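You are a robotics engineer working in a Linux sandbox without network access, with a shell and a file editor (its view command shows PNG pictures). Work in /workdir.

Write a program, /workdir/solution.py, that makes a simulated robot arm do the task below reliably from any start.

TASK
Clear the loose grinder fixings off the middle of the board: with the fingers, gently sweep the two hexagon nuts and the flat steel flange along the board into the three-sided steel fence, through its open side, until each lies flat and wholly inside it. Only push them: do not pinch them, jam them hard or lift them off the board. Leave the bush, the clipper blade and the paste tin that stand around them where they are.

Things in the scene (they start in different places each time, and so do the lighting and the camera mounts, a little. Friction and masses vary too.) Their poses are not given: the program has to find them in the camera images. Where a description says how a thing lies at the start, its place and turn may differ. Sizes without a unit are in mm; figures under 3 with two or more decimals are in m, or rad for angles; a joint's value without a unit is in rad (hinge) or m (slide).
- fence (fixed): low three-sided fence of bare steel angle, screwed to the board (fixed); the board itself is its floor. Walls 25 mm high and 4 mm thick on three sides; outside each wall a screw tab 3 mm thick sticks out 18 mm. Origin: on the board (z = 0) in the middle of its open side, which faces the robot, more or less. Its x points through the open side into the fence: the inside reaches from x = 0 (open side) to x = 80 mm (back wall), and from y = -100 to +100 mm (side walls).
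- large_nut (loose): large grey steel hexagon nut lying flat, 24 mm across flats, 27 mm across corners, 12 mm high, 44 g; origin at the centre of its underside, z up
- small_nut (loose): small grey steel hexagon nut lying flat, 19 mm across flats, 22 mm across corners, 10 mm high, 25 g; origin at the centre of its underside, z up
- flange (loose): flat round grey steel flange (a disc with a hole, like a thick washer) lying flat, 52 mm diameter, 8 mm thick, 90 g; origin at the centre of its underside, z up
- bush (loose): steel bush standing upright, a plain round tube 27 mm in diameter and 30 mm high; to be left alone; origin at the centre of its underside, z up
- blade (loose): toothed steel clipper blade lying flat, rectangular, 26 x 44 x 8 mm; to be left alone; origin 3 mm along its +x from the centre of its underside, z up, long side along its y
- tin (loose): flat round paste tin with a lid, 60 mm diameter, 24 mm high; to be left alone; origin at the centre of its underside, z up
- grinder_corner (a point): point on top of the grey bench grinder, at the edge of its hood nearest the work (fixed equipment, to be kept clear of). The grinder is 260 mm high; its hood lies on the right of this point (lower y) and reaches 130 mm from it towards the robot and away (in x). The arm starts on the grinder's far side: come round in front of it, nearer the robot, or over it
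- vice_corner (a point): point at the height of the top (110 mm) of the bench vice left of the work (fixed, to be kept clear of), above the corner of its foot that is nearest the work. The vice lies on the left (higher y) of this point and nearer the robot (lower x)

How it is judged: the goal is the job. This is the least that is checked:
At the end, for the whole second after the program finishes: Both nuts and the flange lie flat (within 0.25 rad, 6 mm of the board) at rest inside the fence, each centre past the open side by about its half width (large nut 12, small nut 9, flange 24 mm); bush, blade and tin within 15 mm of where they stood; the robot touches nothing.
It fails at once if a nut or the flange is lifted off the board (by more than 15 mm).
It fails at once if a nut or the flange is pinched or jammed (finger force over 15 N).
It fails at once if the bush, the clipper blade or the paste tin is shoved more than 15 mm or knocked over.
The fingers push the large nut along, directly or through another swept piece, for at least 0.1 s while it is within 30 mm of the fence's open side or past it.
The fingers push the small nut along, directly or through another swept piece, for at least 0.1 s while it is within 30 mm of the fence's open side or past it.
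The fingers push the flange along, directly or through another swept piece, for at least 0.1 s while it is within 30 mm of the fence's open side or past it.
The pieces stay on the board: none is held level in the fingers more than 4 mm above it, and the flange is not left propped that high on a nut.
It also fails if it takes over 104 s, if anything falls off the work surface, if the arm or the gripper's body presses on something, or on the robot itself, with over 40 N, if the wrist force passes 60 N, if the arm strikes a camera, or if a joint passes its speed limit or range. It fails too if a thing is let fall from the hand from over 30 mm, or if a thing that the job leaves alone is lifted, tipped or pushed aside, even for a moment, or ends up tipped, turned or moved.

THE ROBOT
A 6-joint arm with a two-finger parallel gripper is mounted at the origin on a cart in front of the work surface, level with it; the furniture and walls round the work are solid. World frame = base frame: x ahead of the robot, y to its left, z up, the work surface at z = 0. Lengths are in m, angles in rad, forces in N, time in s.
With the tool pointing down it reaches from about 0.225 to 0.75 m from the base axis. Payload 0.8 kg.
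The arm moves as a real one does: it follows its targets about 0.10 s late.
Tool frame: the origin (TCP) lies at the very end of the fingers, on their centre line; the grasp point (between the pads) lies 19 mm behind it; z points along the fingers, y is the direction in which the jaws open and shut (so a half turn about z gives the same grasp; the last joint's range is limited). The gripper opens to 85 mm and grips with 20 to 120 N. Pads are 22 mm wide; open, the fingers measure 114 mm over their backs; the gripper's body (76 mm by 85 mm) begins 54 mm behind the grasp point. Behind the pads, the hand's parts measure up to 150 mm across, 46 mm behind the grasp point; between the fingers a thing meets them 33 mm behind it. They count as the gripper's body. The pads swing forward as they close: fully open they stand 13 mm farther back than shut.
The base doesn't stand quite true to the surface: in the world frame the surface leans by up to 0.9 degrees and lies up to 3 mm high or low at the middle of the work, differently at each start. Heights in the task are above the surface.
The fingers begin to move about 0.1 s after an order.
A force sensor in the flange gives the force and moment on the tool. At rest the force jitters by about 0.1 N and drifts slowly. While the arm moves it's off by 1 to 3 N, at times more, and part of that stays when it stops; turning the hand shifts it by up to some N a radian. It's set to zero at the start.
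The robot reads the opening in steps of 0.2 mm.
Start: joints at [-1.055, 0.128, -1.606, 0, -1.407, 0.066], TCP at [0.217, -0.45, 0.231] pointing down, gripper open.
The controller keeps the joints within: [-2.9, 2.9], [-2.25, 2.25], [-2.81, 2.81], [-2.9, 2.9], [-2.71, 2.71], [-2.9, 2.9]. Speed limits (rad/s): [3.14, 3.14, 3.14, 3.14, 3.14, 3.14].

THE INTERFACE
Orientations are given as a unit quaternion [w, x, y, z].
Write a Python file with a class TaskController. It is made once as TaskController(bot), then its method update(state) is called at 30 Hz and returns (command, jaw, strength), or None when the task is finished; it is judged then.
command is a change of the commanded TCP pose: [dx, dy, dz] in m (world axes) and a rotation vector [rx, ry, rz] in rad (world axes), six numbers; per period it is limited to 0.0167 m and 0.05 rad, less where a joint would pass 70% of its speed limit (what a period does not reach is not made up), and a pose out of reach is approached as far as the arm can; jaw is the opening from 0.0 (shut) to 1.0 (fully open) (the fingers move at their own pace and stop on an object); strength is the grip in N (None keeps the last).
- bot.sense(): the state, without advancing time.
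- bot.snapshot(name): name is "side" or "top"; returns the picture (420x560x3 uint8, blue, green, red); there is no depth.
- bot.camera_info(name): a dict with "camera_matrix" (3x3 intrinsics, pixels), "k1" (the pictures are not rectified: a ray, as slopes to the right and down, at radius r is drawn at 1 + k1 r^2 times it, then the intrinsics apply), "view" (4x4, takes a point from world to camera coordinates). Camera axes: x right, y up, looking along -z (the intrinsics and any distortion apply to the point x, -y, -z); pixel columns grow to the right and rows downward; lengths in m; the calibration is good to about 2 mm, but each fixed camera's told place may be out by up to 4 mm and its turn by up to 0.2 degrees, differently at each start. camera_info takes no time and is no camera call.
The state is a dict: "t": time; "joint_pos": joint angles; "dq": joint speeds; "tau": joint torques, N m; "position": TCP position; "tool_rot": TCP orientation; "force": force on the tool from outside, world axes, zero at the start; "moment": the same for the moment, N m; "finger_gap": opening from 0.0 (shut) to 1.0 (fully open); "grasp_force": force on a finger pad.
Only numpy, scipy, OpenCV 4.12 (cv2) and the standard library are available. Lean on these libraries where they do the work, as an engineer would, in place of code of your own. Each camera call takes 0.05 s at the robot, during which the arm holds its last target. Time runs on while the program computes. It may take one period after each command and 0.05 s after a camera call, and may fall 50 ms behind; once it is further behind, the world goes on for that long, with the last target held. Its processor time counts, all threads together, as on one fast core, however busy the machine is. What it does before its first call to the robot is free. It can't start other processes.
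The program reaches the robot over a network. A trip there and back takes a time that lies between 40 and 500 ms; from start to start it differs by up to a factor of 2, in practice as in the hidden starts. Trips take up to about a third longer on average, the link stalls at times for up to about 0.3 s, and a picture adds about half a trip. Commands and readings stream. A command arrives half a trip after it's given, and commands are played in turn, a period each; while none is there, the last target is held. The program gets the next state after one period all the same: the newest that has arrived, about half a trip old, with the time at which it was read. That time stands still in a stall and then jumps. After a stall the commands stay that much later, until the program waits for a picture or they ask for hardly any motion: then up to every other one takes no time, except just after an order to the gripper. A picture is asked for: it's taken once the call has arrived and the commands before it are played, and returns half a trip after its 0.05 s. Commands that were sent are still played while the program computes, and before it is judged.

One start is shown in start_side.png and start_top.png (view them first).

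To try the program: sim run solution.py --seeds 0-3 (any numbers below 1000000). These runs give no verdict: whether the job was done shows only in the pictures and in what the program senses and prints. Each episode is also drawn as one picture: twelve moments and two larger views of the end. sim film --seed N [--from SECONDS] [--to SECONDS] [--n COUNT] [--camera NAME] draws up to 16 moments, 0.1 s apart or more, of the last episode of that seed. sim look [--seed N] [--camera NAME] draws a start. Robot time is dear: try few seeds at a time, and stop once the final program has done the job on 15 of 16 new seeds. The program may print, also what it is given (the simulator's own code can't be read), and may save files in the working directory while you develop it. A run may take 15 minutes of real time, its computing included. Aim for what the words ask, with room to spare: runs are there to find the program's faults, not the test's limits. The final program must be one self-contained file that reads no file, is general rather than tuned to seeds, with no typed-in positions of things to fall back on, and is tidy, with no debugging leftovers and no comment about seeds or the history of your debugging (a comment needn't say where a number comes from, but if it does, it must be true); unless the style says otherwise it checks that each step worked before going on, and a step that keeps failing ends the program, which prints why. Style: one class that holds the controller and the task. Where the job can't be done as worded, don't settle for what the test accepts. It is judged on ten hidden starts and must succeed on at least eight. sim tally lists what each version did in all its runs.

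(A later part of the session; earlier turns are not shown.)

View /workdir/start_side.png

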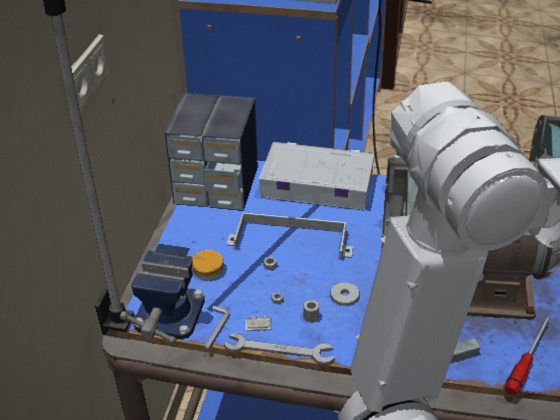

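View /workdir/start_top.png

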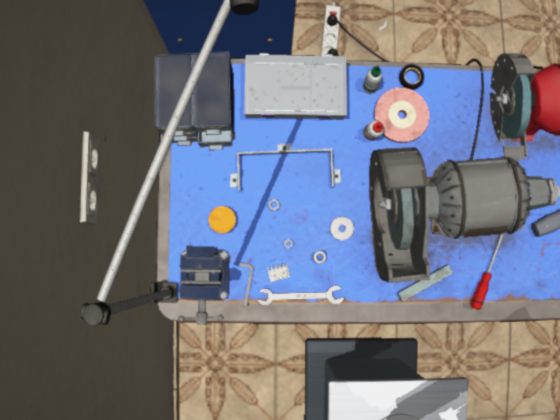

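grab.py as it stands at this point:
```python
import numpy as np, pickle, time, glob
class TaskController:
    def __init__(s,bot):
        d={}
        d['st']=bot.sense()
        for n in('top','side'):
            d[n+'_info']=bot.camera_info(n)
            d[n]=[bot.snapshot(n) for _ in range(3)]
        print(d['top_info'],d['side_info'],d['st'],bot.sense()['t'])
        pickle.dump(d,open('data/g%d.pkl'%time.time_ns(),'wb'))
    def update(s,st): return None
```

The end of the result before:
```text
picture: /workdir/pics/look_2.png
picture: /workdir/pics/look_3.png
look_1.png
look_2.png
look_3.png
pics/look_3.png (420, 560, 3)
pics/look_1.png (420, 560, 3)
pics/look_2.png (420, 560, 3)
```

```bash
cd /workdir; sed -i 's/range(3)/range(1)/; s/print(d.*/print(bot.sense()["t"])/' grab.py; for s in $(seq 1 11); do sim run grab.py --seeds $s | grep -v peaks| tr '\n' ' '; echo; done; i=0; for f in $(ls data/g*.pkl); do mv $f data/s$i.pkl; i=$((i+1)); done
cat > rect.py <<'E'
import numpy as np,cv2,pickle
def proj(info,P):
    V=info['view'];c=P@V[:3,:3].T+V[:3,3]
    u=c[...,0]/-c[...,2];v=c[...,1]/c[...,2]
    f=1+info['k1']*(u*u+v*v);K=info['camera_matrix']
    return np.stack([K[0,0]*u*f+K[0,2],K[1,1]*v*f+K[1,2]],-1)
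def rect(img,info,z=0,x0=.2,x1=.7,y0=0,y1=.5,res=.001):
    X,Y=np.meshgrid(np.arange(x1,x0,-res),np.arange(y1,y0,-res),indexing='ij')
    p=proj(info,np.stack([X,Y,X*0+z],-1)).astype('f4')
    return cv2.remap(img,p[...,0],p[...,1],cv2.INTER_CUBIC)
if __name__=='__main__':
  for n in('top','side'):
    L=[]
    for s in range(12):
        d=pickle.load(open(f'data/s{s}.pkl','rb'))
        L.append(rect(d[n][0],d[n+'_info'])); print(n,np.linalg.inv(d[n+'_info']['view'])[:3,3])
    cv2.imwrite(f'pics/m_{n}.png',np.vstack([np.hstack(L[i:i+4]) for i in(0,4,8)]))
E
python3 rect.py
```

View /workdir/pics/m_top.png

View /workdir/pics/m_side.png

```text
seed 1: ran (1.88 s)   printed:     0.5 1 run 
seed 2: ran (1.82 s)   printed:     0.4583 1 run 
seed 3: ran (1.98 s)   printed:     0.5917 1 run 
seed 4: ran (1.85 s)   printed:     0.475 1 run 
seed 5: ran (1.93 s)   printed:     0.55 1 run 
seed 6: ran (2.16 s)   printed:     0.7333 1 run 
seed 7: ran (2.13 s)   printed:     0.7083 1 run 
seed 8: ran (1.94 s)   printed:     0.55 1 run 
seed 9: ran (1.92 s)   printed:     0.5333 1 run 
seed 10: ran (2.12 s)   printed:     0.7 1 run 
seed 11: ran (2.02 s)   printed:     0.625 1 run 
top [0.44168459 0.27439831 1.48171074]
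top [0.46188547 0.27653592 1.47646059]
top [0.42410267 0.25312035 1.50179411]
top [0.42126816 0.26174199 1.4946316 ]
top [0.45832436 0.277723   1.4768766 ]
top [0.41954107 0.25500074 1.50202582]
top [0.44386465 0.25122069 1.50543184]
top [0.43502059 0.26736623 1.47331189]
top [0.42582915 0.28363757 1.49295312]
top [0.43057148 0.27649083 1.49889067]
top [0.44694877 0.26326351 1.50811998]
top [0.41254072 0.2801685  1.46992577]
side [-0.50005251  0.03317809  1.01346023]
side [-0.46984586  0.04770162  1.04757697]
side [-0.48097525  0.02987028  1.0245294 ]
side [-0.51580131  0.03281851  1.00811638]
side [-0.4844878   0.05156283  1.04817974]
side [-0.47045129  0.02372394  1.01650379]
side [-0.48550783  0.03199118  1.04746569]
side [-0.50506604  0.00931948  0.99678675]
side [-0.46587985  0.05213889  1.03311189]
side [-0.47083281  0.02675936  1.0304247 ]
side [-0.47518537  0.05439269  1.02127962]
side [-0.5016608   0.04411906  1.00791428]
```

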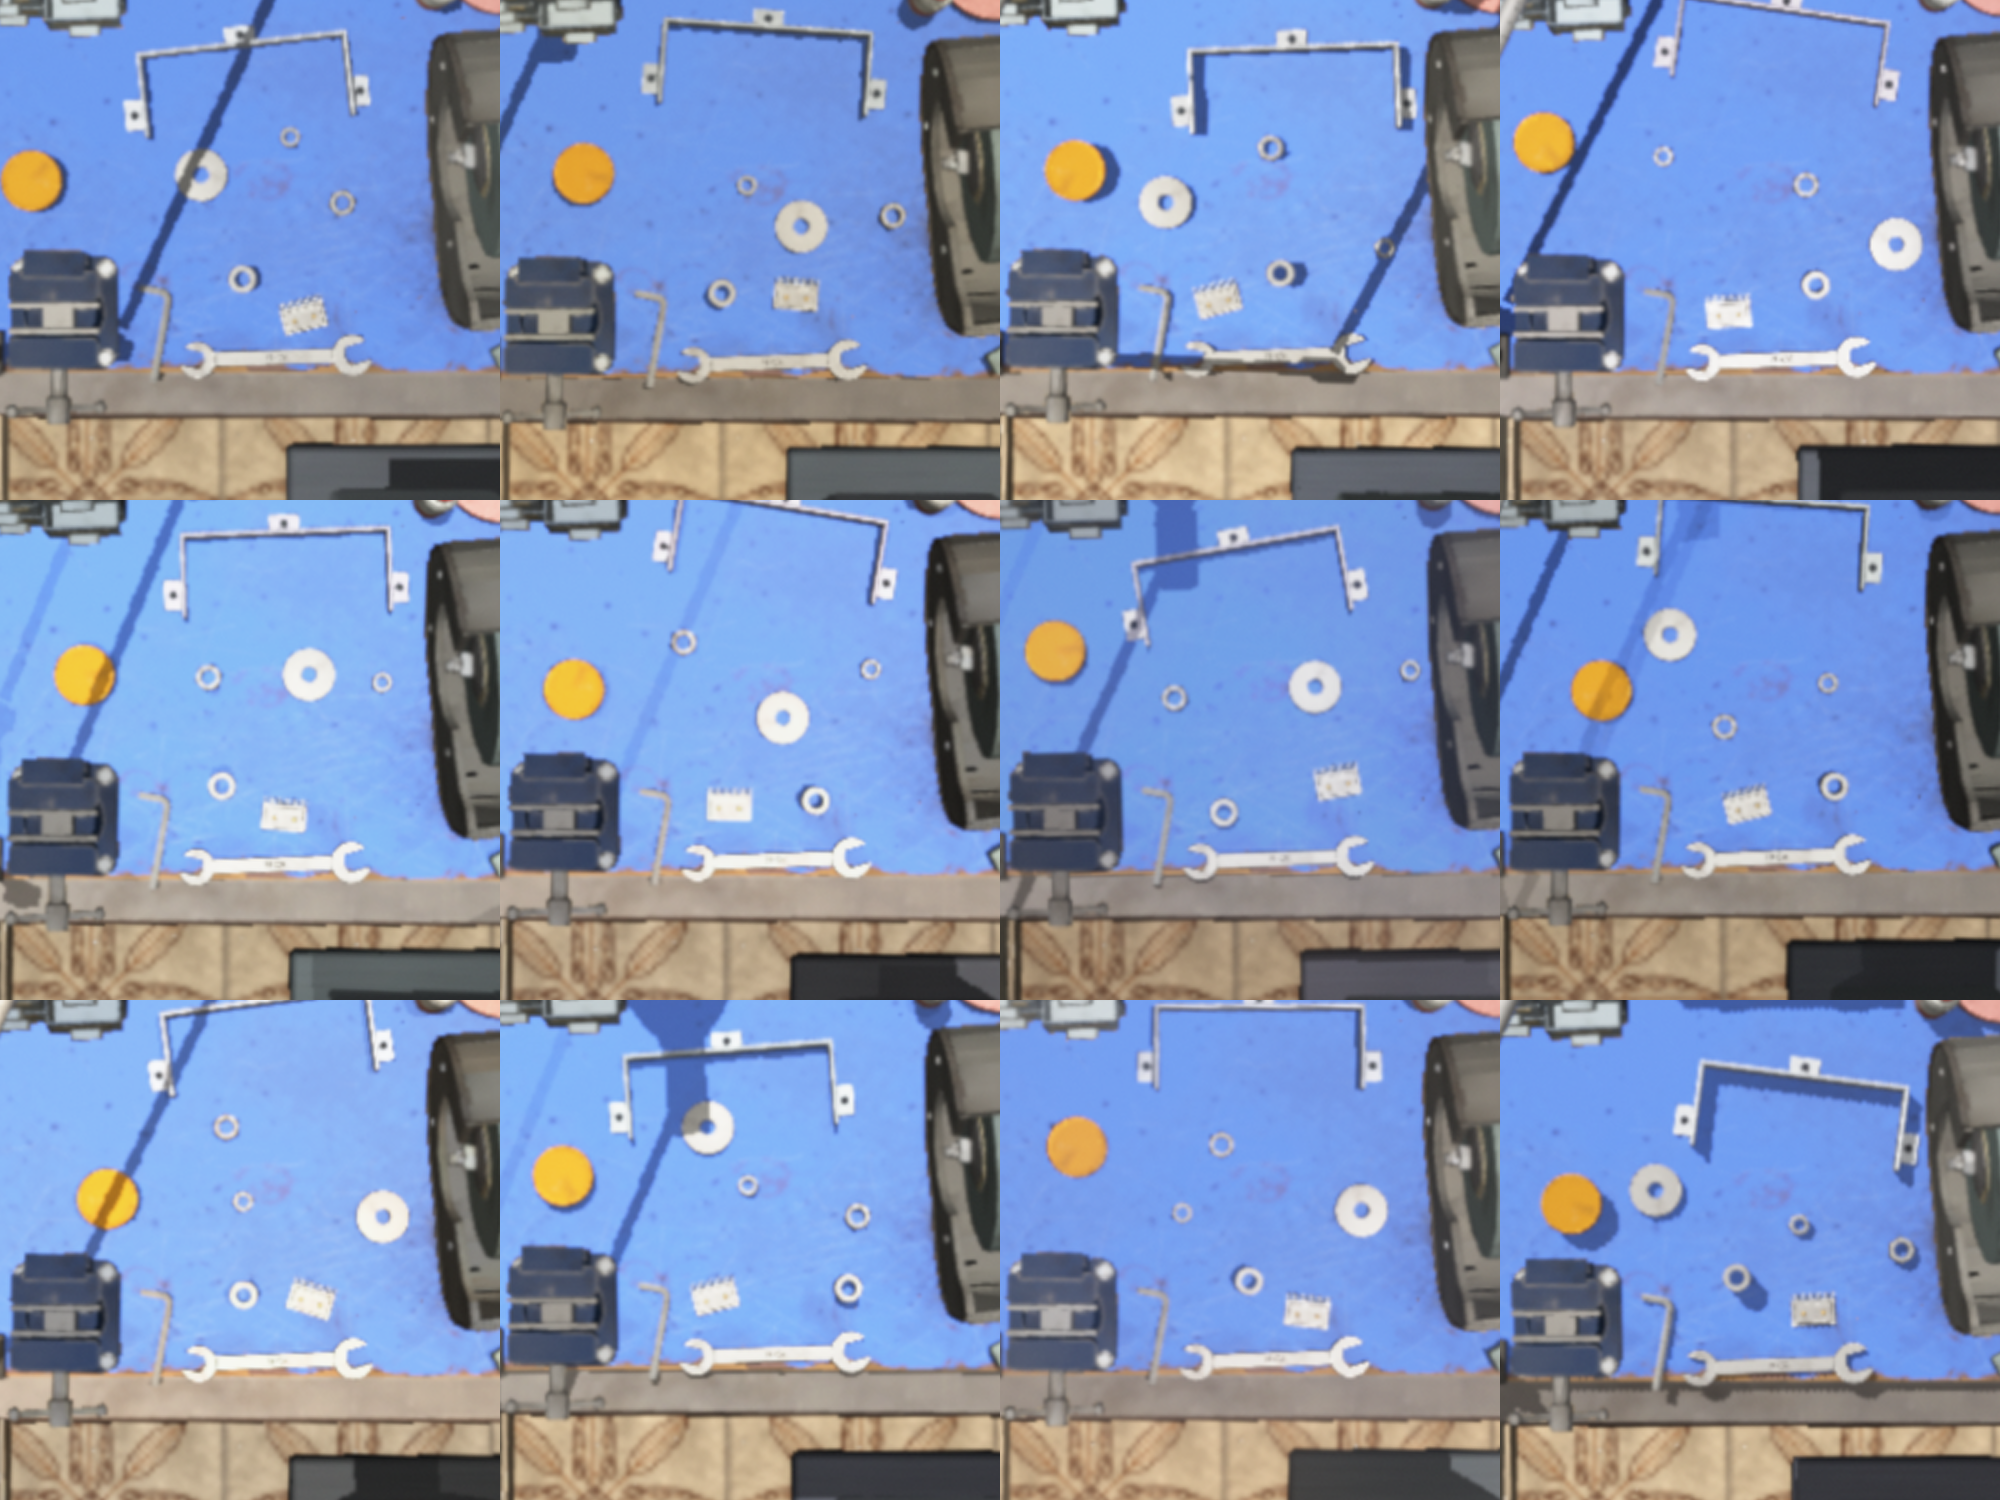

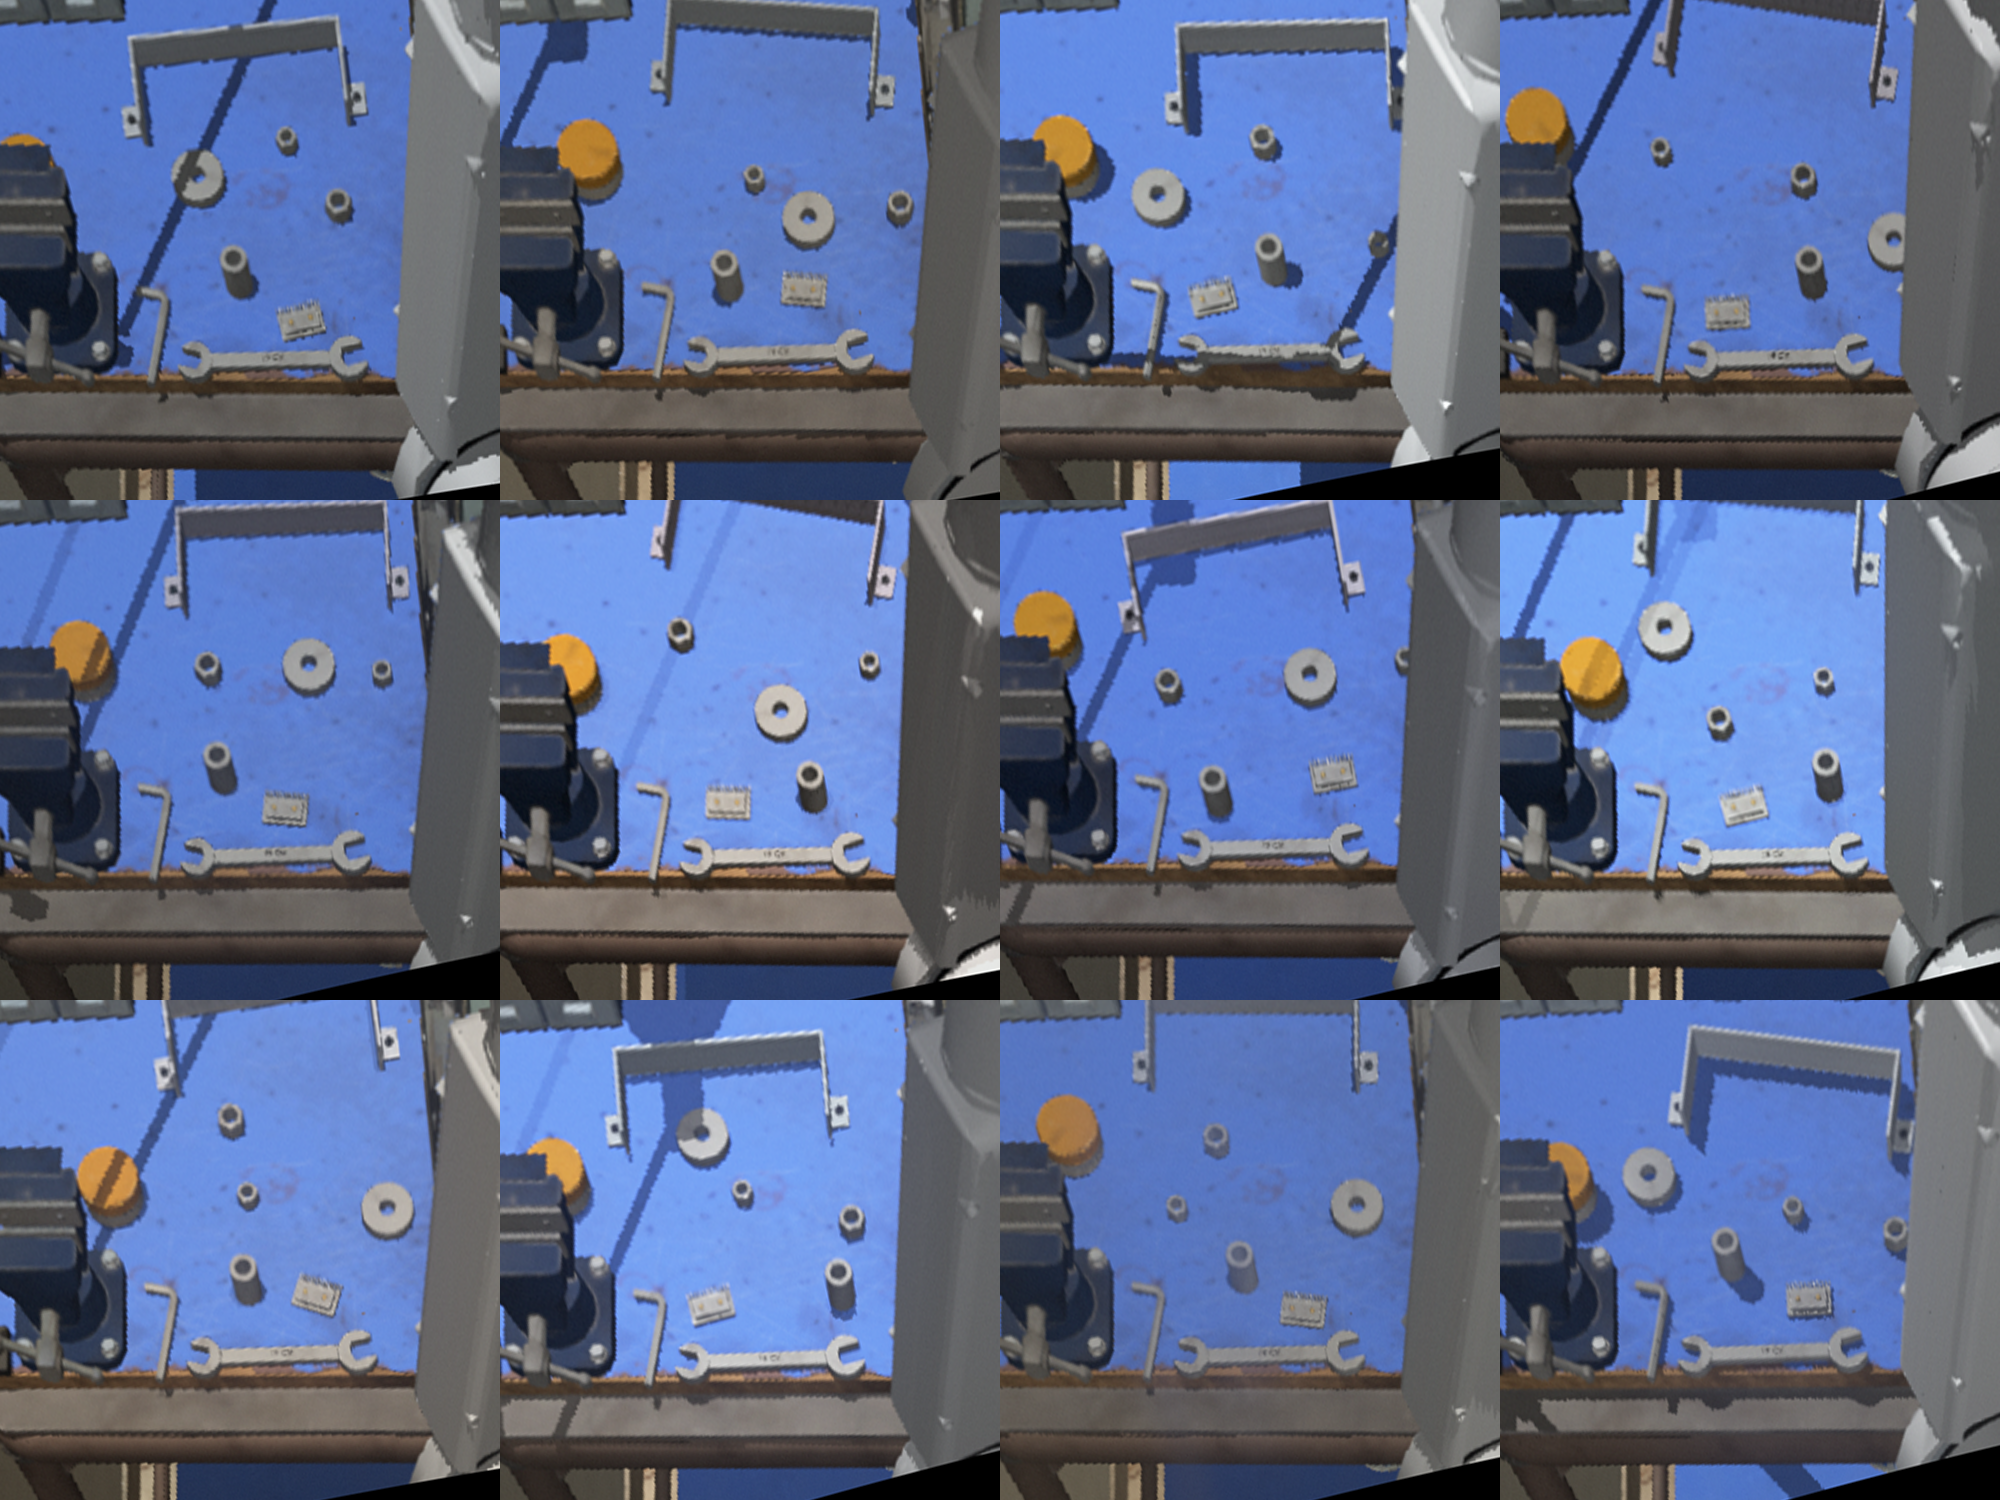

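```bash
cd /workdir; sim look --seed 6 --camera foo; cat > probe.py <<'E'
import numpy as np, pickle, time
from scipy.spatial.transform import Rotation as R
def tool(yaw,lean=0):
    return R.from_euler('z',yaw)*R.from_euler('y',lean)*R.from_euler('x',np.pi)
class TaskController:
    def __init__(s,bot):
        s.bot=bot; s.st=bot.sense(); s.p=s.st['position'].copy(); s.r=R.from_quat(s.st['tool_rot'],scalar_first=True); s.jaw=1.
        s.g=s.run(); s.pics=[]; s.log=[]
    def update(s,st):
        s.st=st; s.log.append((st,s.p.copy(),s.r.as_quat()))
        c=next(s.g,None)
        if c is None:
            pickle.dump(dict(pics=s.pics,log=s.log,top_info=s.bot.camera_info('top'),side_info=s.bot.camera_info('side')),open('data/probe.pkl','wb'));return None
        return c,s.jaw,20
    def step(s,p,r):
        c=np.r_[p-s.p,(r*s.r.inv()).as_rotvec()]; s.p=p;s.r=r;return c
    def move(s,p,r,v=.25):
        p=np.array(p);p0=s.p;r0=s.r;w=(r*r0.inv()).as_rotvec()
        n=int(30*max(np.linalg.norm(p-p0)/v,np.linalg.norm(w)/1.,.3)*1.5)
        for i in range(1,n+1):
            u=i/n;u=u*u*(3-2*u); yield s.step(p0+u*(p-p0),R.from_rotvec(u*w)*r0)
    def wait(s,t):
        for _ in range(int(t*30)): yield np.zeros(6)
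    def pic(s):
        yield from s.wait(.8)
        s.pics.append((s.st,s.bot.snapshot('top'),s.bot.snapshot('side')))
        np.set_printoptions(precision=4,suppress=True)
        print(s.st['t'],s.p,s.st['position']-s.p,s.st['joint_pos'],s.st['force'],s.st['finger_gap'])
    def run(s):
        s.jaw=12/85
        yield from s.move([.217,-.45,.34],s.r)
        yield from s.move([.33,-.1,.34],tool(-.3))
        yield from s.move([.25,.25,.34],tool(0.5))
        yield from s.pic()
        yield from s.move([.0,.35,.34],tool(1.2))
        yield from s.pic()
        yield from s.move([.3,.25,.3],tool(0.5))
        yield from s.move([.48,.26,.08],tool(0))
        yield from s.pic()
        yield from s.move([.48,.26,.06],tool(0,-.6))
        yield from s.pic()
        s.jaw=30/85
        yield from s.pic()
        yield from s.move([.48,.26,.06],tool(1.57,.4))
        yield from s.pic()
        s.jaw=0
        yield from s.move([.48,.26,.02],tool(0.2))
        yield from s.pic()
        s.jaw=12/85
        yield from s.move([.48,.26,.008],tool(0.2))
        yield from s.pic()
        f0=s.st['force'][2]
        while s.st['force'][2]-f0<3 and s.p[2]>-.008:
            yield s.step(s.p-[0,0,.004/30],s.r)
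        yield from s.wait(.6)
        yield from s.move([.48,.26,.02],s.r,.02)
        yield from s.move([.48,.26,.1],s.r)
        yield from s.move([.28,.2,.12],s.r)
        yield from s.pic()
E
sim run probe.py --seeds 6; python3 -c "
import pickle,cv2,numpy as np
d=pickle.load(open('data/probe.pkl','rb'))
for k,n in((1,'top'),(2,'side')):
  L=[p[k] for p in d['pics']]
  cv2.imwrite(f'pics/p_{n}.png',np.vstack([np.hstack(L[i:i+3]) for i in(0,3,6)]))
"
```

View /workdir/pics/p_top.png

View /workdir/pics/p_side.png

```text
seed 6: ran (38.08 s)
  peaks (forces smoothed over 0.04 s; joint_speed as a share of its limit): {'wrist_N': 12.66, 'joint_speed': 0.59}
  printed:
    5.6417 [0.25 0.25 0.34] [ 0.0002 -0.0005  0.0006] [ 0.8776 -0.2911 -1.7594 -0.0006 -1.6721  0.3781] [-5.7524 -2.6014 -0.0103] 0.1405152224824356
    8.9 [0.   0.35 0.34] [ 0.0001 -0.0004  0.0006] [ 1.6651 -0.3015 -1.7674 -0.0006 -1.6745  0.4651] [-5.381  -5.2144  0.2017] 0.1405152224824356
    14.175 [0.48 0.26 0.08] [ 0.0001 -0.0003  0.0006] [ 0.5563  0.3749 -1.655  -0.0006 -1.1107  0.5569] [-4.5271 -0.7458  0.2331] 0.1405152224824356
    16.7417 [0.48 0.26 0.06] [ 0.0006 -0.0002  0.0011] [ 0.7377  0.1451 -2.2043 -0.916  -0.5005  1.4958] [-2.9815 -0.9788 -0.9003] 0.1405152224824356
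    18.4 [0.48 0.26 0.06] [ 0.0001 -0.0003  0.0006] [ 0.7381  0.1454 -2.205  -0.9162 -0.5005  1.4958] [-2.8337 -0.7733 -1.0371] 0.35362997658079626
    22.775 [0.48 0.26 0.06] [ 0.0002 -0.0003  0.0007] [ 0.7162  0.5887 -1.4881 -0.3049 -1.3452 -0.7427] [-5.2181 -6.8852  0.9932] 0.35362997658079626
    26.5333 [0.48 0.26 0.02] [ 0.0002 -0.0003  0.0006] [ 0.5563  0.4571 -1.6931 -0.0006 -0.9902  0.3568] [-4.9326 -1.1329  0.2457] 0.0
    28.6417 [0.48  0.26  0.008] [ 0.     -0.0004  0.0005] [ 0.5563  0.4756 -1.6986 -0.0006 -0.9666  0.3568] [-4.906  -1.0766  0.5362] 0.1405152224824356
    35.7833 [0.28 0.2  0.12] [ 0.0003 -0.0003  0.0007] [ 0.7151 -0.2203 -2.1936 -0.0006 -1.167   0.5159] [-4.6454 -1.0329 -0.3294] 0.1405152224824356
seed 6 drawn, picture: /workdir/pics/film_13_6.png
1 run
refused: cameras: side, top
```

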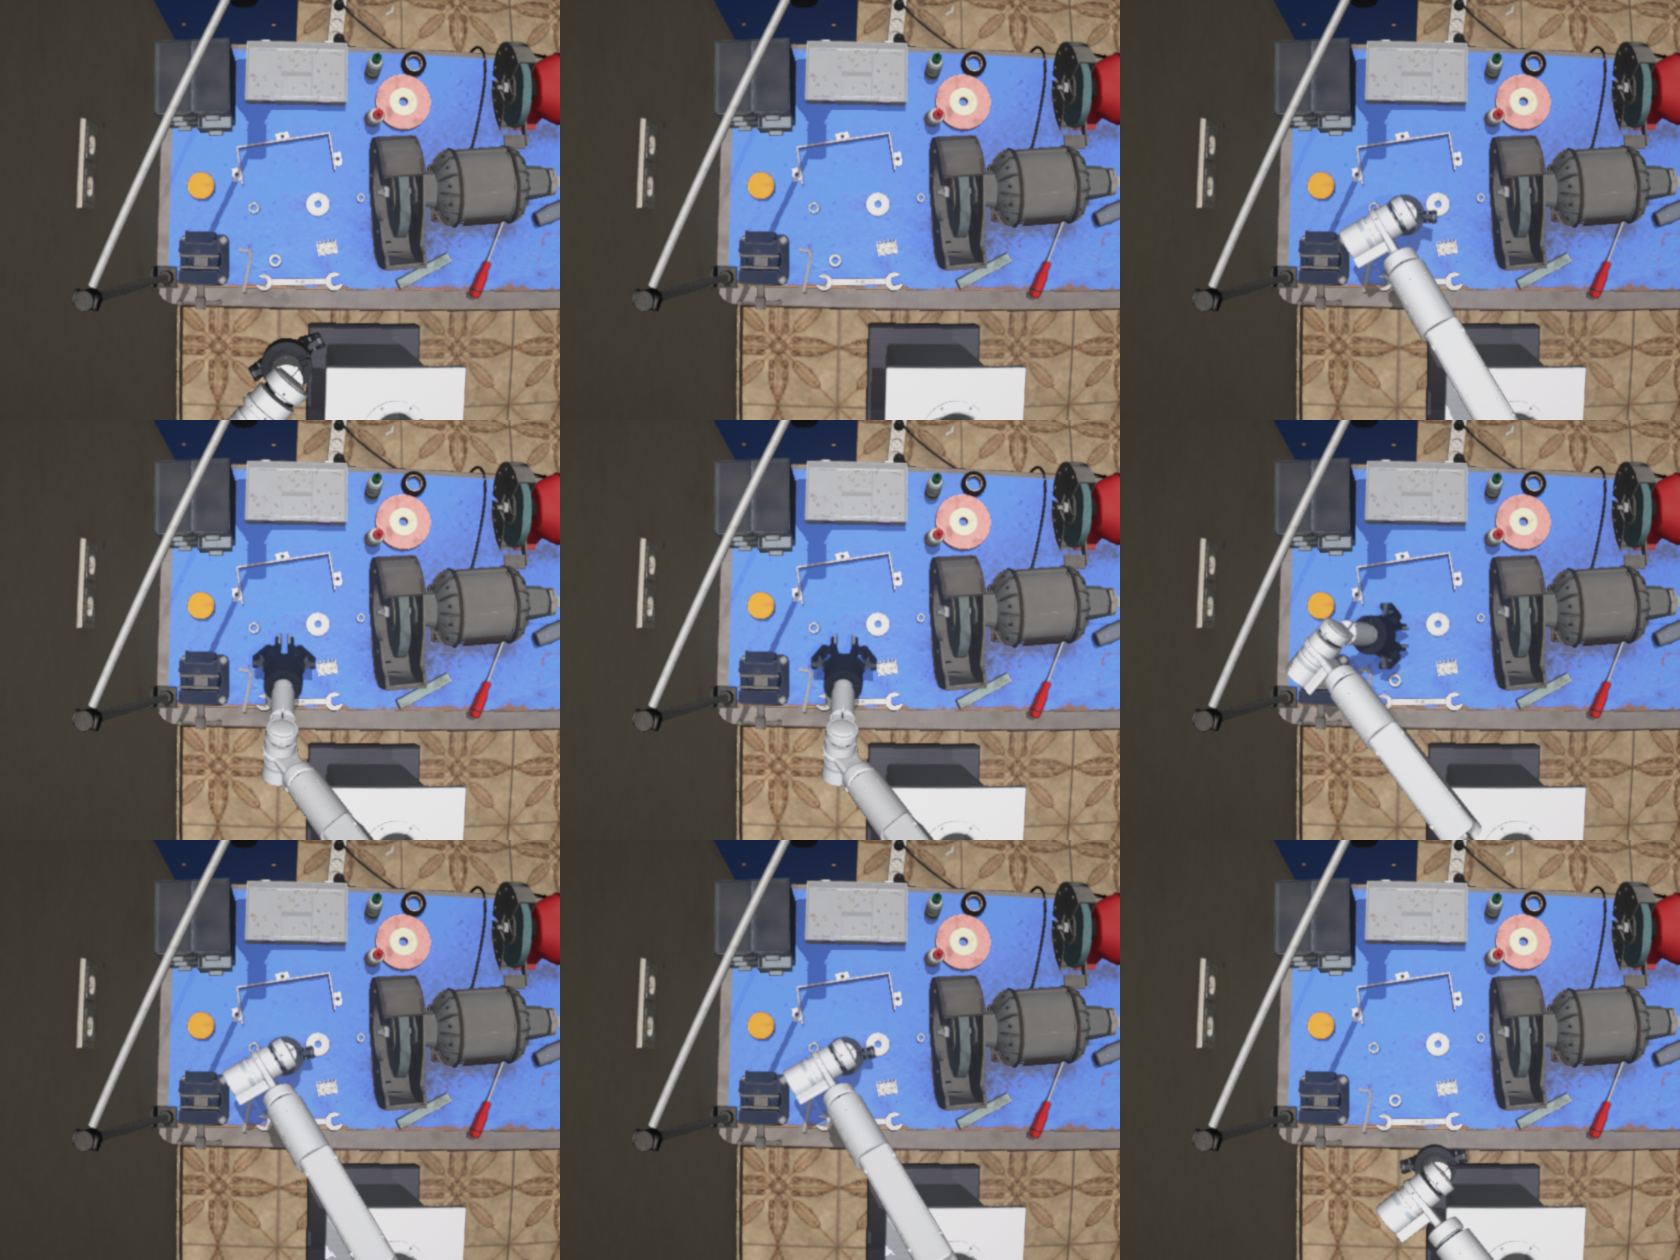

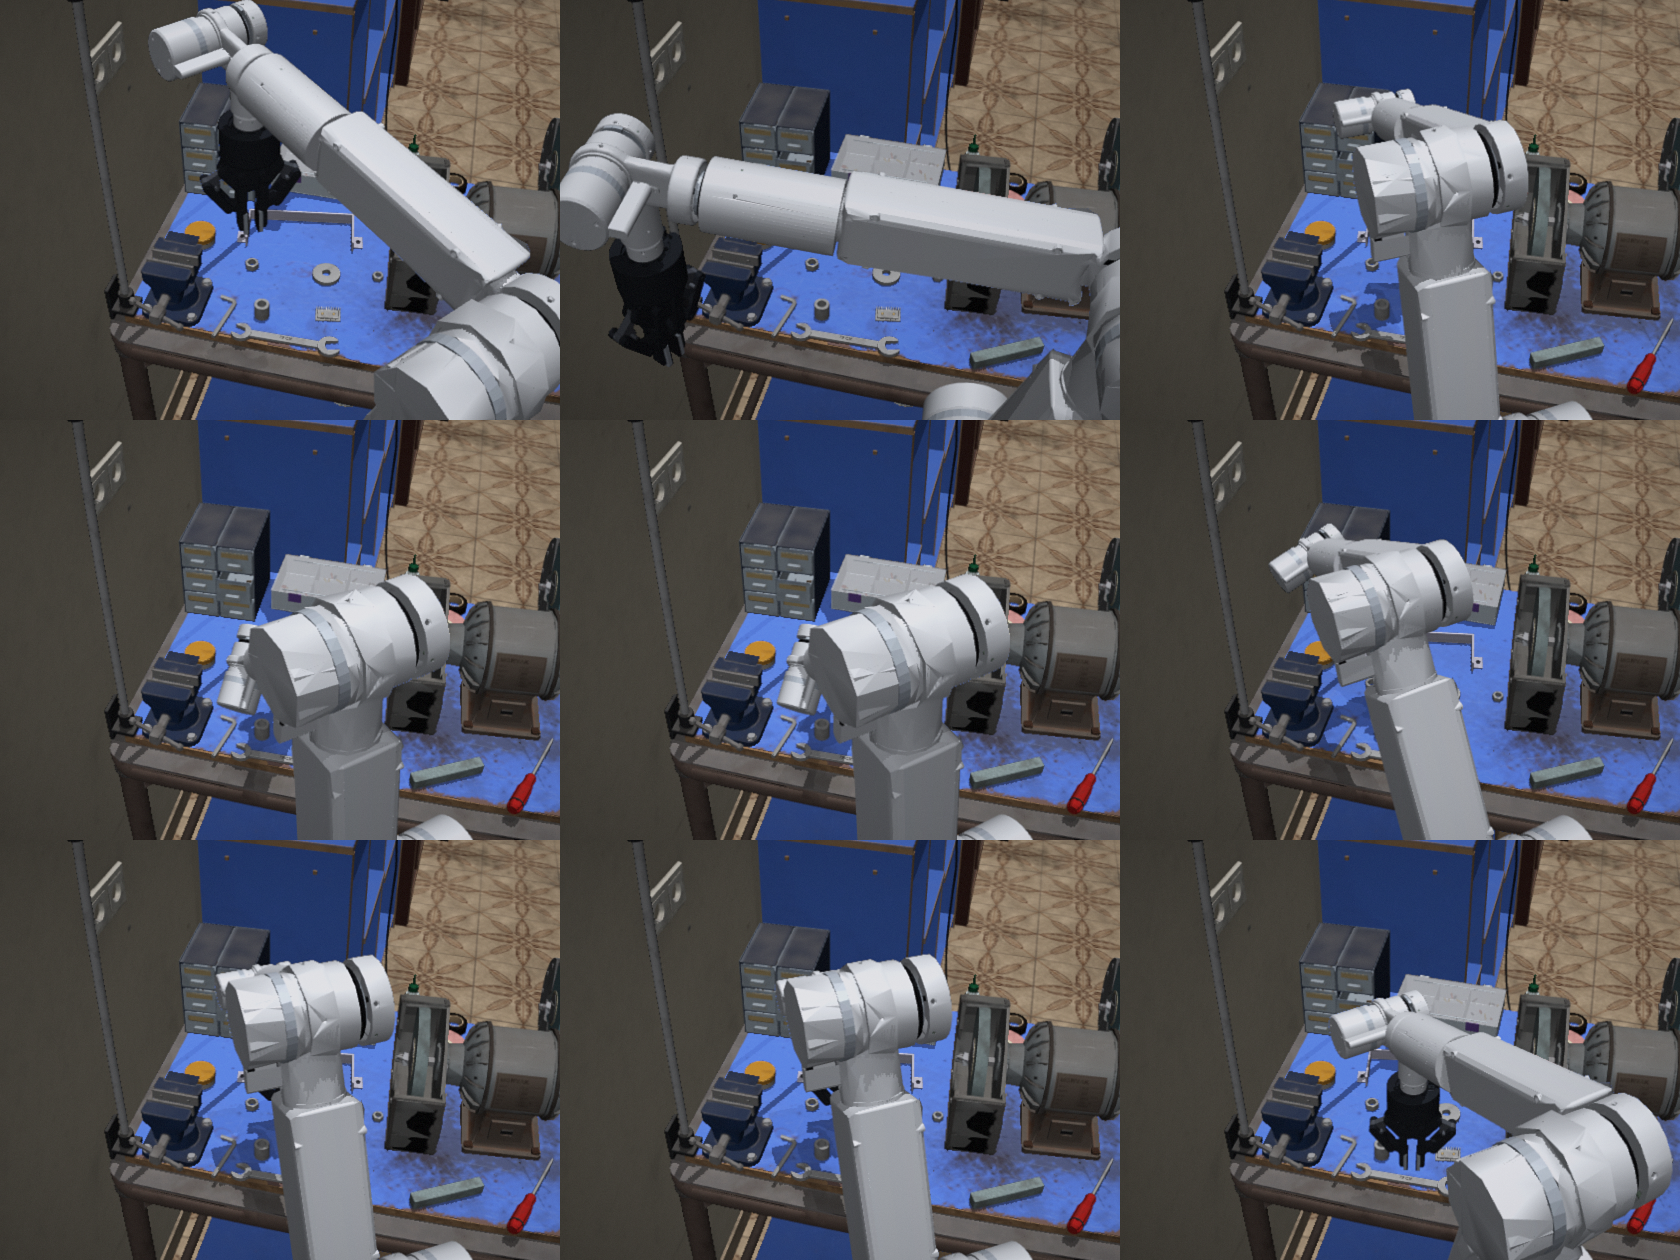

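```bash
cd /workdir; cat > a.py <<'E'
import pickle,cv2,numpy as np
from rect import *
from scipy.spatial.transform import Rotation as R
d=pickle.load(open('data/probe.pkl','rb'))
P=d['pics']
def z(im,x,y,w,h,k): return cv2.resize(im[y:y+h,x:x+w],None,fx=k,fy=k,interpolation=cv2.INTER_CUBIC)
g=lambda im:(255*(im/255.)**.6).astype('u1')
cv2.imwrite('pics/a.png',g(np.hstack([z(P[1][1],335,115,120,170,6),z(P[5][2],360,145,120,170,6)])))
# rectify to the tool plane
L=[]
for i,c,n in((3,1,'top'),(4,1,'top'),(8,2,'side'),(0,2,'side')):
    st=P[i][0];r=R.from_quat(st['tool_rot'],scalar_first=True).as_matrix()
    Z,Y=np.meshgrid(np.arange(.03,-.27,-.0004),np.arange(-.09,.09,.0004),indexing='ij')
    W=np.stack([Z*0,Y,Z],-1)@r.T+st['position'];p=proj(d[n+'_info'],W).astype('f4')
    im=g(cv2.remap(P[i][c],p[...,0],p[...,1],cv2.INTER_CUBIC));im[75::50,::4]=(0,0,255);im[::4,25::50]=(0,0,255);L.append(im)
cv2.imwrite('pics/b.png',np.hstack(L))
np.set_printoptions(precision=2,suppress=True)
for st,p,q in d['log']:
    if 29.3<st['t']<32.6: print(st['t'],p[2]*1e3,st['position']*1e3,st['force'],st['grasp_force'])
E
python3 a.py
```

View /workdir/pics/a.png

View /workdir/pics/b.png

```text
29.55 7.866666666666668 [480.01 259.59   8.47] [-5.02 -1.21  0.39] 0.0
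29.5833 7.733333333333334 [480.01 259.59   8.47] [-4.79 -1.22  0.54] 0.0
29.6167 7.6000000000000005 [480.01 259.59   8.47] [-4.93 -1.33  0.29] 0.0
29.65 7.466666666666668 [480.01 259.59   8.47] [-4.81 -1.25  0.45] 0.0
29.6833 7.333333333333334 [480.01 259.59   8.47] [-4.97 -1.26  0.4 ] 0.0
29.7167 7.200000000000001 [480.01 259.59   8.47] [-4.78 -1.42  0.42] 0.0
29.75 7.066666666666667 [480.01 259.59   8.47] [-4.55 -1.17  0.45] 0.0
29.7833 6.933333333333334 [480.01 259.59   8.47] [-4.64 -1.25  0.42] 0.0
29.8167 6.800000000000001 [480.01 259.59   8.47] [-4.83 -1.26  0.35] 0.0
29.85 6.666666666666667 [480.01 259.59   8.47] [-4.74 -1.44  0.43] 0.0
29.8833 6.533333333333334 [480.05 259.62   8.47] [-4.92 -1.    0.33] 0.0
29.9083 6.4 [480.09 259.65   8.47] [-5.   -0.94  0.54] 0.0
29.95 6.266666666666667 [480.18 259.7    8.47] [-4.74 -1.    0.26] 0.0
29.9833 6.133333333333334 [480.25 259.74   8.47] [-4.84 -1.06  0.57] 0.0
30.0167 6.0 [480.31 259.78   8.46] [-4.82 -1.16  0.51] 0.0
30.0417 5.866666666666667 [480.34 259.8    8.42] [-4.98 -0.87  0.42] 0.0
30.0833 5.733333333333333 [480.37 259.82   8.28] [-4.78 -1.06  0.17] 0.0
30.1167 5.6 [480.38 259.82   8.13] [-4.92 -0.93  0.46] 0.0
30.15 5.466666666666667 [480.39 259.83   7.96] [-5.1  -1.09  0.33] 0.0
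30.1833 5.333333333333333 [480.39 259.83   7.79] [-5.19 -0.94  0.21] 0.0
30.2083 5.2 [480.39 259.83   7.66] [-5.11 -1.02  0.35] 0.0
30.25 5.066666666666666 [480.39 259.83   7.45] [-5.13 -1.17  0.38] 0.0
30.2833 4.933333333333333 [480.4  259.84   7.29] [-4.67 -1.16  0.66] 0.0
30.3167 4.8 [480.41 259.84   7.14] [-5.05 -1.43  0.49] 0.0
30.35 4.666666666666666 [480.43 259.85   7.  ] [-4.97 -1.55  0.31] 0.0
30.3833 4.533333333333333 [480.44 259.86   6.86] [-5.18 -1.62  0.42] 0.0
30.4167 4.3999999999999995 [480.46 259.87   6.73] [-5.21 -1.4   0.4 ] 0.0
30.45 4.266666666666666 [480.48 259.89   6.6 ] [-5.14 -1.34  0.5 ] 0.0
30.4833 4.133333333333333 [480.5  259.9    6.48] [-5.04 -1.33  0.45] 0.0
30.5083 3.999999999999999 [480.52 259.91   6.39] [-5.03 -1.35  0.25] 0.0
30.55 3.866666666666666 [480.54 259.92   6.23] [-4.99 -1.54  0.48] 0.0
30.5833 3.7333333333333325 [480.55 259.93   6.1 ] [-5.18 -1.32  0.77] 0.0
30.6167 3.599999999999999 [480.51 259.91   5.94] [-5.11 -1.23  0.39] 0.0
30.65 3.4666666666666655 [480.46 259.87   5.76] [-5.14 -1.36  0.16] 0.0
30.6833 3.333333333333332 [480.4  259.83   5.58] [-5.2  -0.96  0.39] 0.0
30.7167 3.199999999999999 [480.34 259.8    5.4 ] [-4.98 -1.3  -0.07] 0.0
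30.75 3.0666666666666655 [480.3  259.77   5.23] [-5.05 -1.25  0.19] 0.0
30.7833 2.9333333333333322 [480.27 259.76   5.07] [-4.78 -1.3   0.35] 0.0
30.8167 2.7999999999999985 [480.25 259.74   4.92] [-4.89 -1.36  0.29] 0.0
30.85 2.666666666666665 [480.23 259.73   4.77] [-4.75 -1.11  0.25] 0.0
30.8833 2.533333333333332 [480.22 259.72   4.63] [-4.85 -1.48  0.6 ] 0.0
30.9167 2.3999999999999986 [480.2  259.72   4.48] [-4.77 -1.5   0.42] 0.0
30.95 2.2666666666666653 [480.2  259.71   4.34] [-5.01 -1.39  0.4 ] 0.0
30.9833 2.1333333333333315 [480.19 259.7    4.2 ] [-4.83 -1.11  0.43] 0.0
31.0167 1.9999999999999982 [480.18 259.7    4.06] [-4.93 -1.2   0.54] 0.0
31.05 1.866666666666665 [480.17 259.7    3.93] [-4.96 -1.05  0.55] 0.0
31.0833 1.7333333333333316 [480.17 259.7    3.79] [-5.1  -1.03  0.63] 0.0
31.1167 1.599999999999998 [480.17 259.69   3.65] [-5.05 -1.18  0.44] 0.0
31.15 1.4666666666666648 [480.16 259.69   3.52] [-4.86 -1.67  0.35] 0.0
31.1833 1.3333333333333313 [480.16 259.69   3.38] [-5.19 -1.33  0.68] 0.0
31.2167 1.199999999999998 [480.15 259.69   3.24] [-5.08 -1.05  0.44] 0.0
31.25 1.0666666666666647 [480.16 259.69   3.12] [-5.46 -1.02  1.46] 0.5725194097847464
31.2833 0.9333333333333311 [480.17 259.7    3.08] [-5.86 -1.29  3.91] 1.5848348874715157
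31.3167 0.9333333333333311 [480.17 259.7    3.08] [-6.08 -1.49  4.01] 1.729287353809923
31.35 0.9333333333333311 [480.18 259.7    3.07] [-6.35 -1.52  4.83] 2.1692400804022327
31.3833 0.9333333333333311 [480.18 259.7    3.06] [-6.78 -1.66  6.15] 2.836780889192596
31.4167 0.9333333333333311 [480.18 259.7    3.04] [-7.12 -1.75  7.56] 3.5389591654529795
31.45 0.9333333333333311 [480.18 259.7    3.03] [-7.39 -1.76  8.73] 3.981657831463963
31.4833 0.9333333333333311 [480.18 259.71   3.02] [-7.52 -2.04  9.42] 4.4239338871557266
31.5167 0.9333333333333311 [480.18 259.71   3.02] [-8.09 -2.46 10.29] 4.887706091394648
31.55 0.9333333333333311 [480.19 259.71   3.01] [-8.37 -2.23 11.04] 5.3694457083474845
31.5833 0.9333333333333311 [480.18 259.71   3.  ] [-8.66 -2.51 12.11] 5.796112404204905
31.6167 0.9333333333333311 [480.19 259.71   3.  ] [-8.76 -2.49 12.3 ] 5.930319002363831
31.65 0.9333333333333311 [480.19 259.71   3.  ] [-8.7  -2.66 12.5 ] 5.966138510266319
31.6833 0.9333333333333311 [480.19 259.71   3.  ] [-8.66 -2.49 12.35] 5.981011058902368
31.7167 0.9333333333333311 [480.19 259.71   2.99] [-8.71 -2.52 12.4 ] 5.993117558537051
31.75 0.9333333333333311 [480.19 259.71   3.  ] [-8.99 -2.5  12.52] 5.997979114763439
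31.7833 0.9333333333333311 [480.19 259.71   3.  ] [-8.83 -2.64 12.59] 6.000684625469148
31.8167 0.9333333333333311 [480.19 259.71   2.99] [-8.87 -2.5  12.39] 6.00377143942751
31.85 0.9333333333333311 [480.19 259.71   3.  ] [-8.89 -2.49 12.43] 6.003430994460359
31.8833 0.9333333333333311 [480.19 259.71   3.  ] [-8.83 -2.59 12.62] 6.004250377882272
31.9167 0.9652449339524147 [480.19 259.71   2.99] [-9.13 -2.56 12.5 ] 6.003702285233885
31.95 1.058920922866499 [480.19 259.72   2.99] [-8.92 -2.68 12.44] 6.004705599043518
31.9833 1.2112730806608336 [480.19 259.71   2.99] [-9.   -2.33 12.46] 6.0041080811060965
32.0167 1.4192131879206686 [480.19 259.71   3.  ] [-8.93 -2.4  12.62] 6.002565381349996
32.05 1.6796530252312543 [480.19 259.71   3.  ] [-8.96 -2.56 12.54] 6.002671401947737
32.0833 1.9895043731778406 [480.19 259.71   3.  ] [-9.09 -2.77 12.5 ] 6.003298623254523
32.1167 2.3456790123456774 [480.19 259.72   3.  ] [-8.92 -2.5  12.58] 6.003532188478857
32.15 2.7450887233200136 [480.19 259.71   3.  ] [-8.86 -2.52 12.43] 6.002373589435592
32.1833 3.1846452866861013 [480.19 259.71   2.99] [-8.86 -2.48 12.53] 6.001388754229993
32.2167 3.6612604830291886 [480.19 259.71   2.99] [-9.05 -2.6  12.46] 6.002063825726509
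32.25 4.171846092934527 [480.19 259.71   2.99] [-8.98 -2.53 12.56] 6.0019040876068175
32.2833 4.713313896987365 [480.19 259.71   2.99] [-8.9  -2.64 12.36] 6.002710985485464
32.3167 5.282575675772954 [480.19 259.72   3.  ] [-8.8  -2.62 12.56] 6.0022264695726335
32.35 5.876543209876541 [480.19 259.71   2.99] [-8.82 -2.4  12.62] 6.002066218061373
32.3833 6.492128279883381 [480.19 259.71   2.99] [-8.88 -2.56 12.48] 6.002455372363329
32.4167 7.126242666378719 [480.19 259.71   3.01] [-8.33 -2.25 10.79] 5.1387270307168365
32.45 7.775798149947809 [480.18 259.71   3.04] [-7.51 -2.07  7.7 ] 3.5721086390549317
32.4833 8.437706511175897 [480.18 259.7    3.07] [-6.6  -1.6   4.64] 2.143704190675635
32.5167 9.108879530648238 [480.17 259.7    3.11] [-5.74 -1.28  2.18] 0.8085176018994389
32.55 9.786228988950075 [480.15 259.68   3.21] [-5.21 -1.38  0.41] 0.0007844132477430321
32.5833 10.466666666666665 [480.04 259.61   3.42] [-5.17 -1.05 -0.03] 0.0
```

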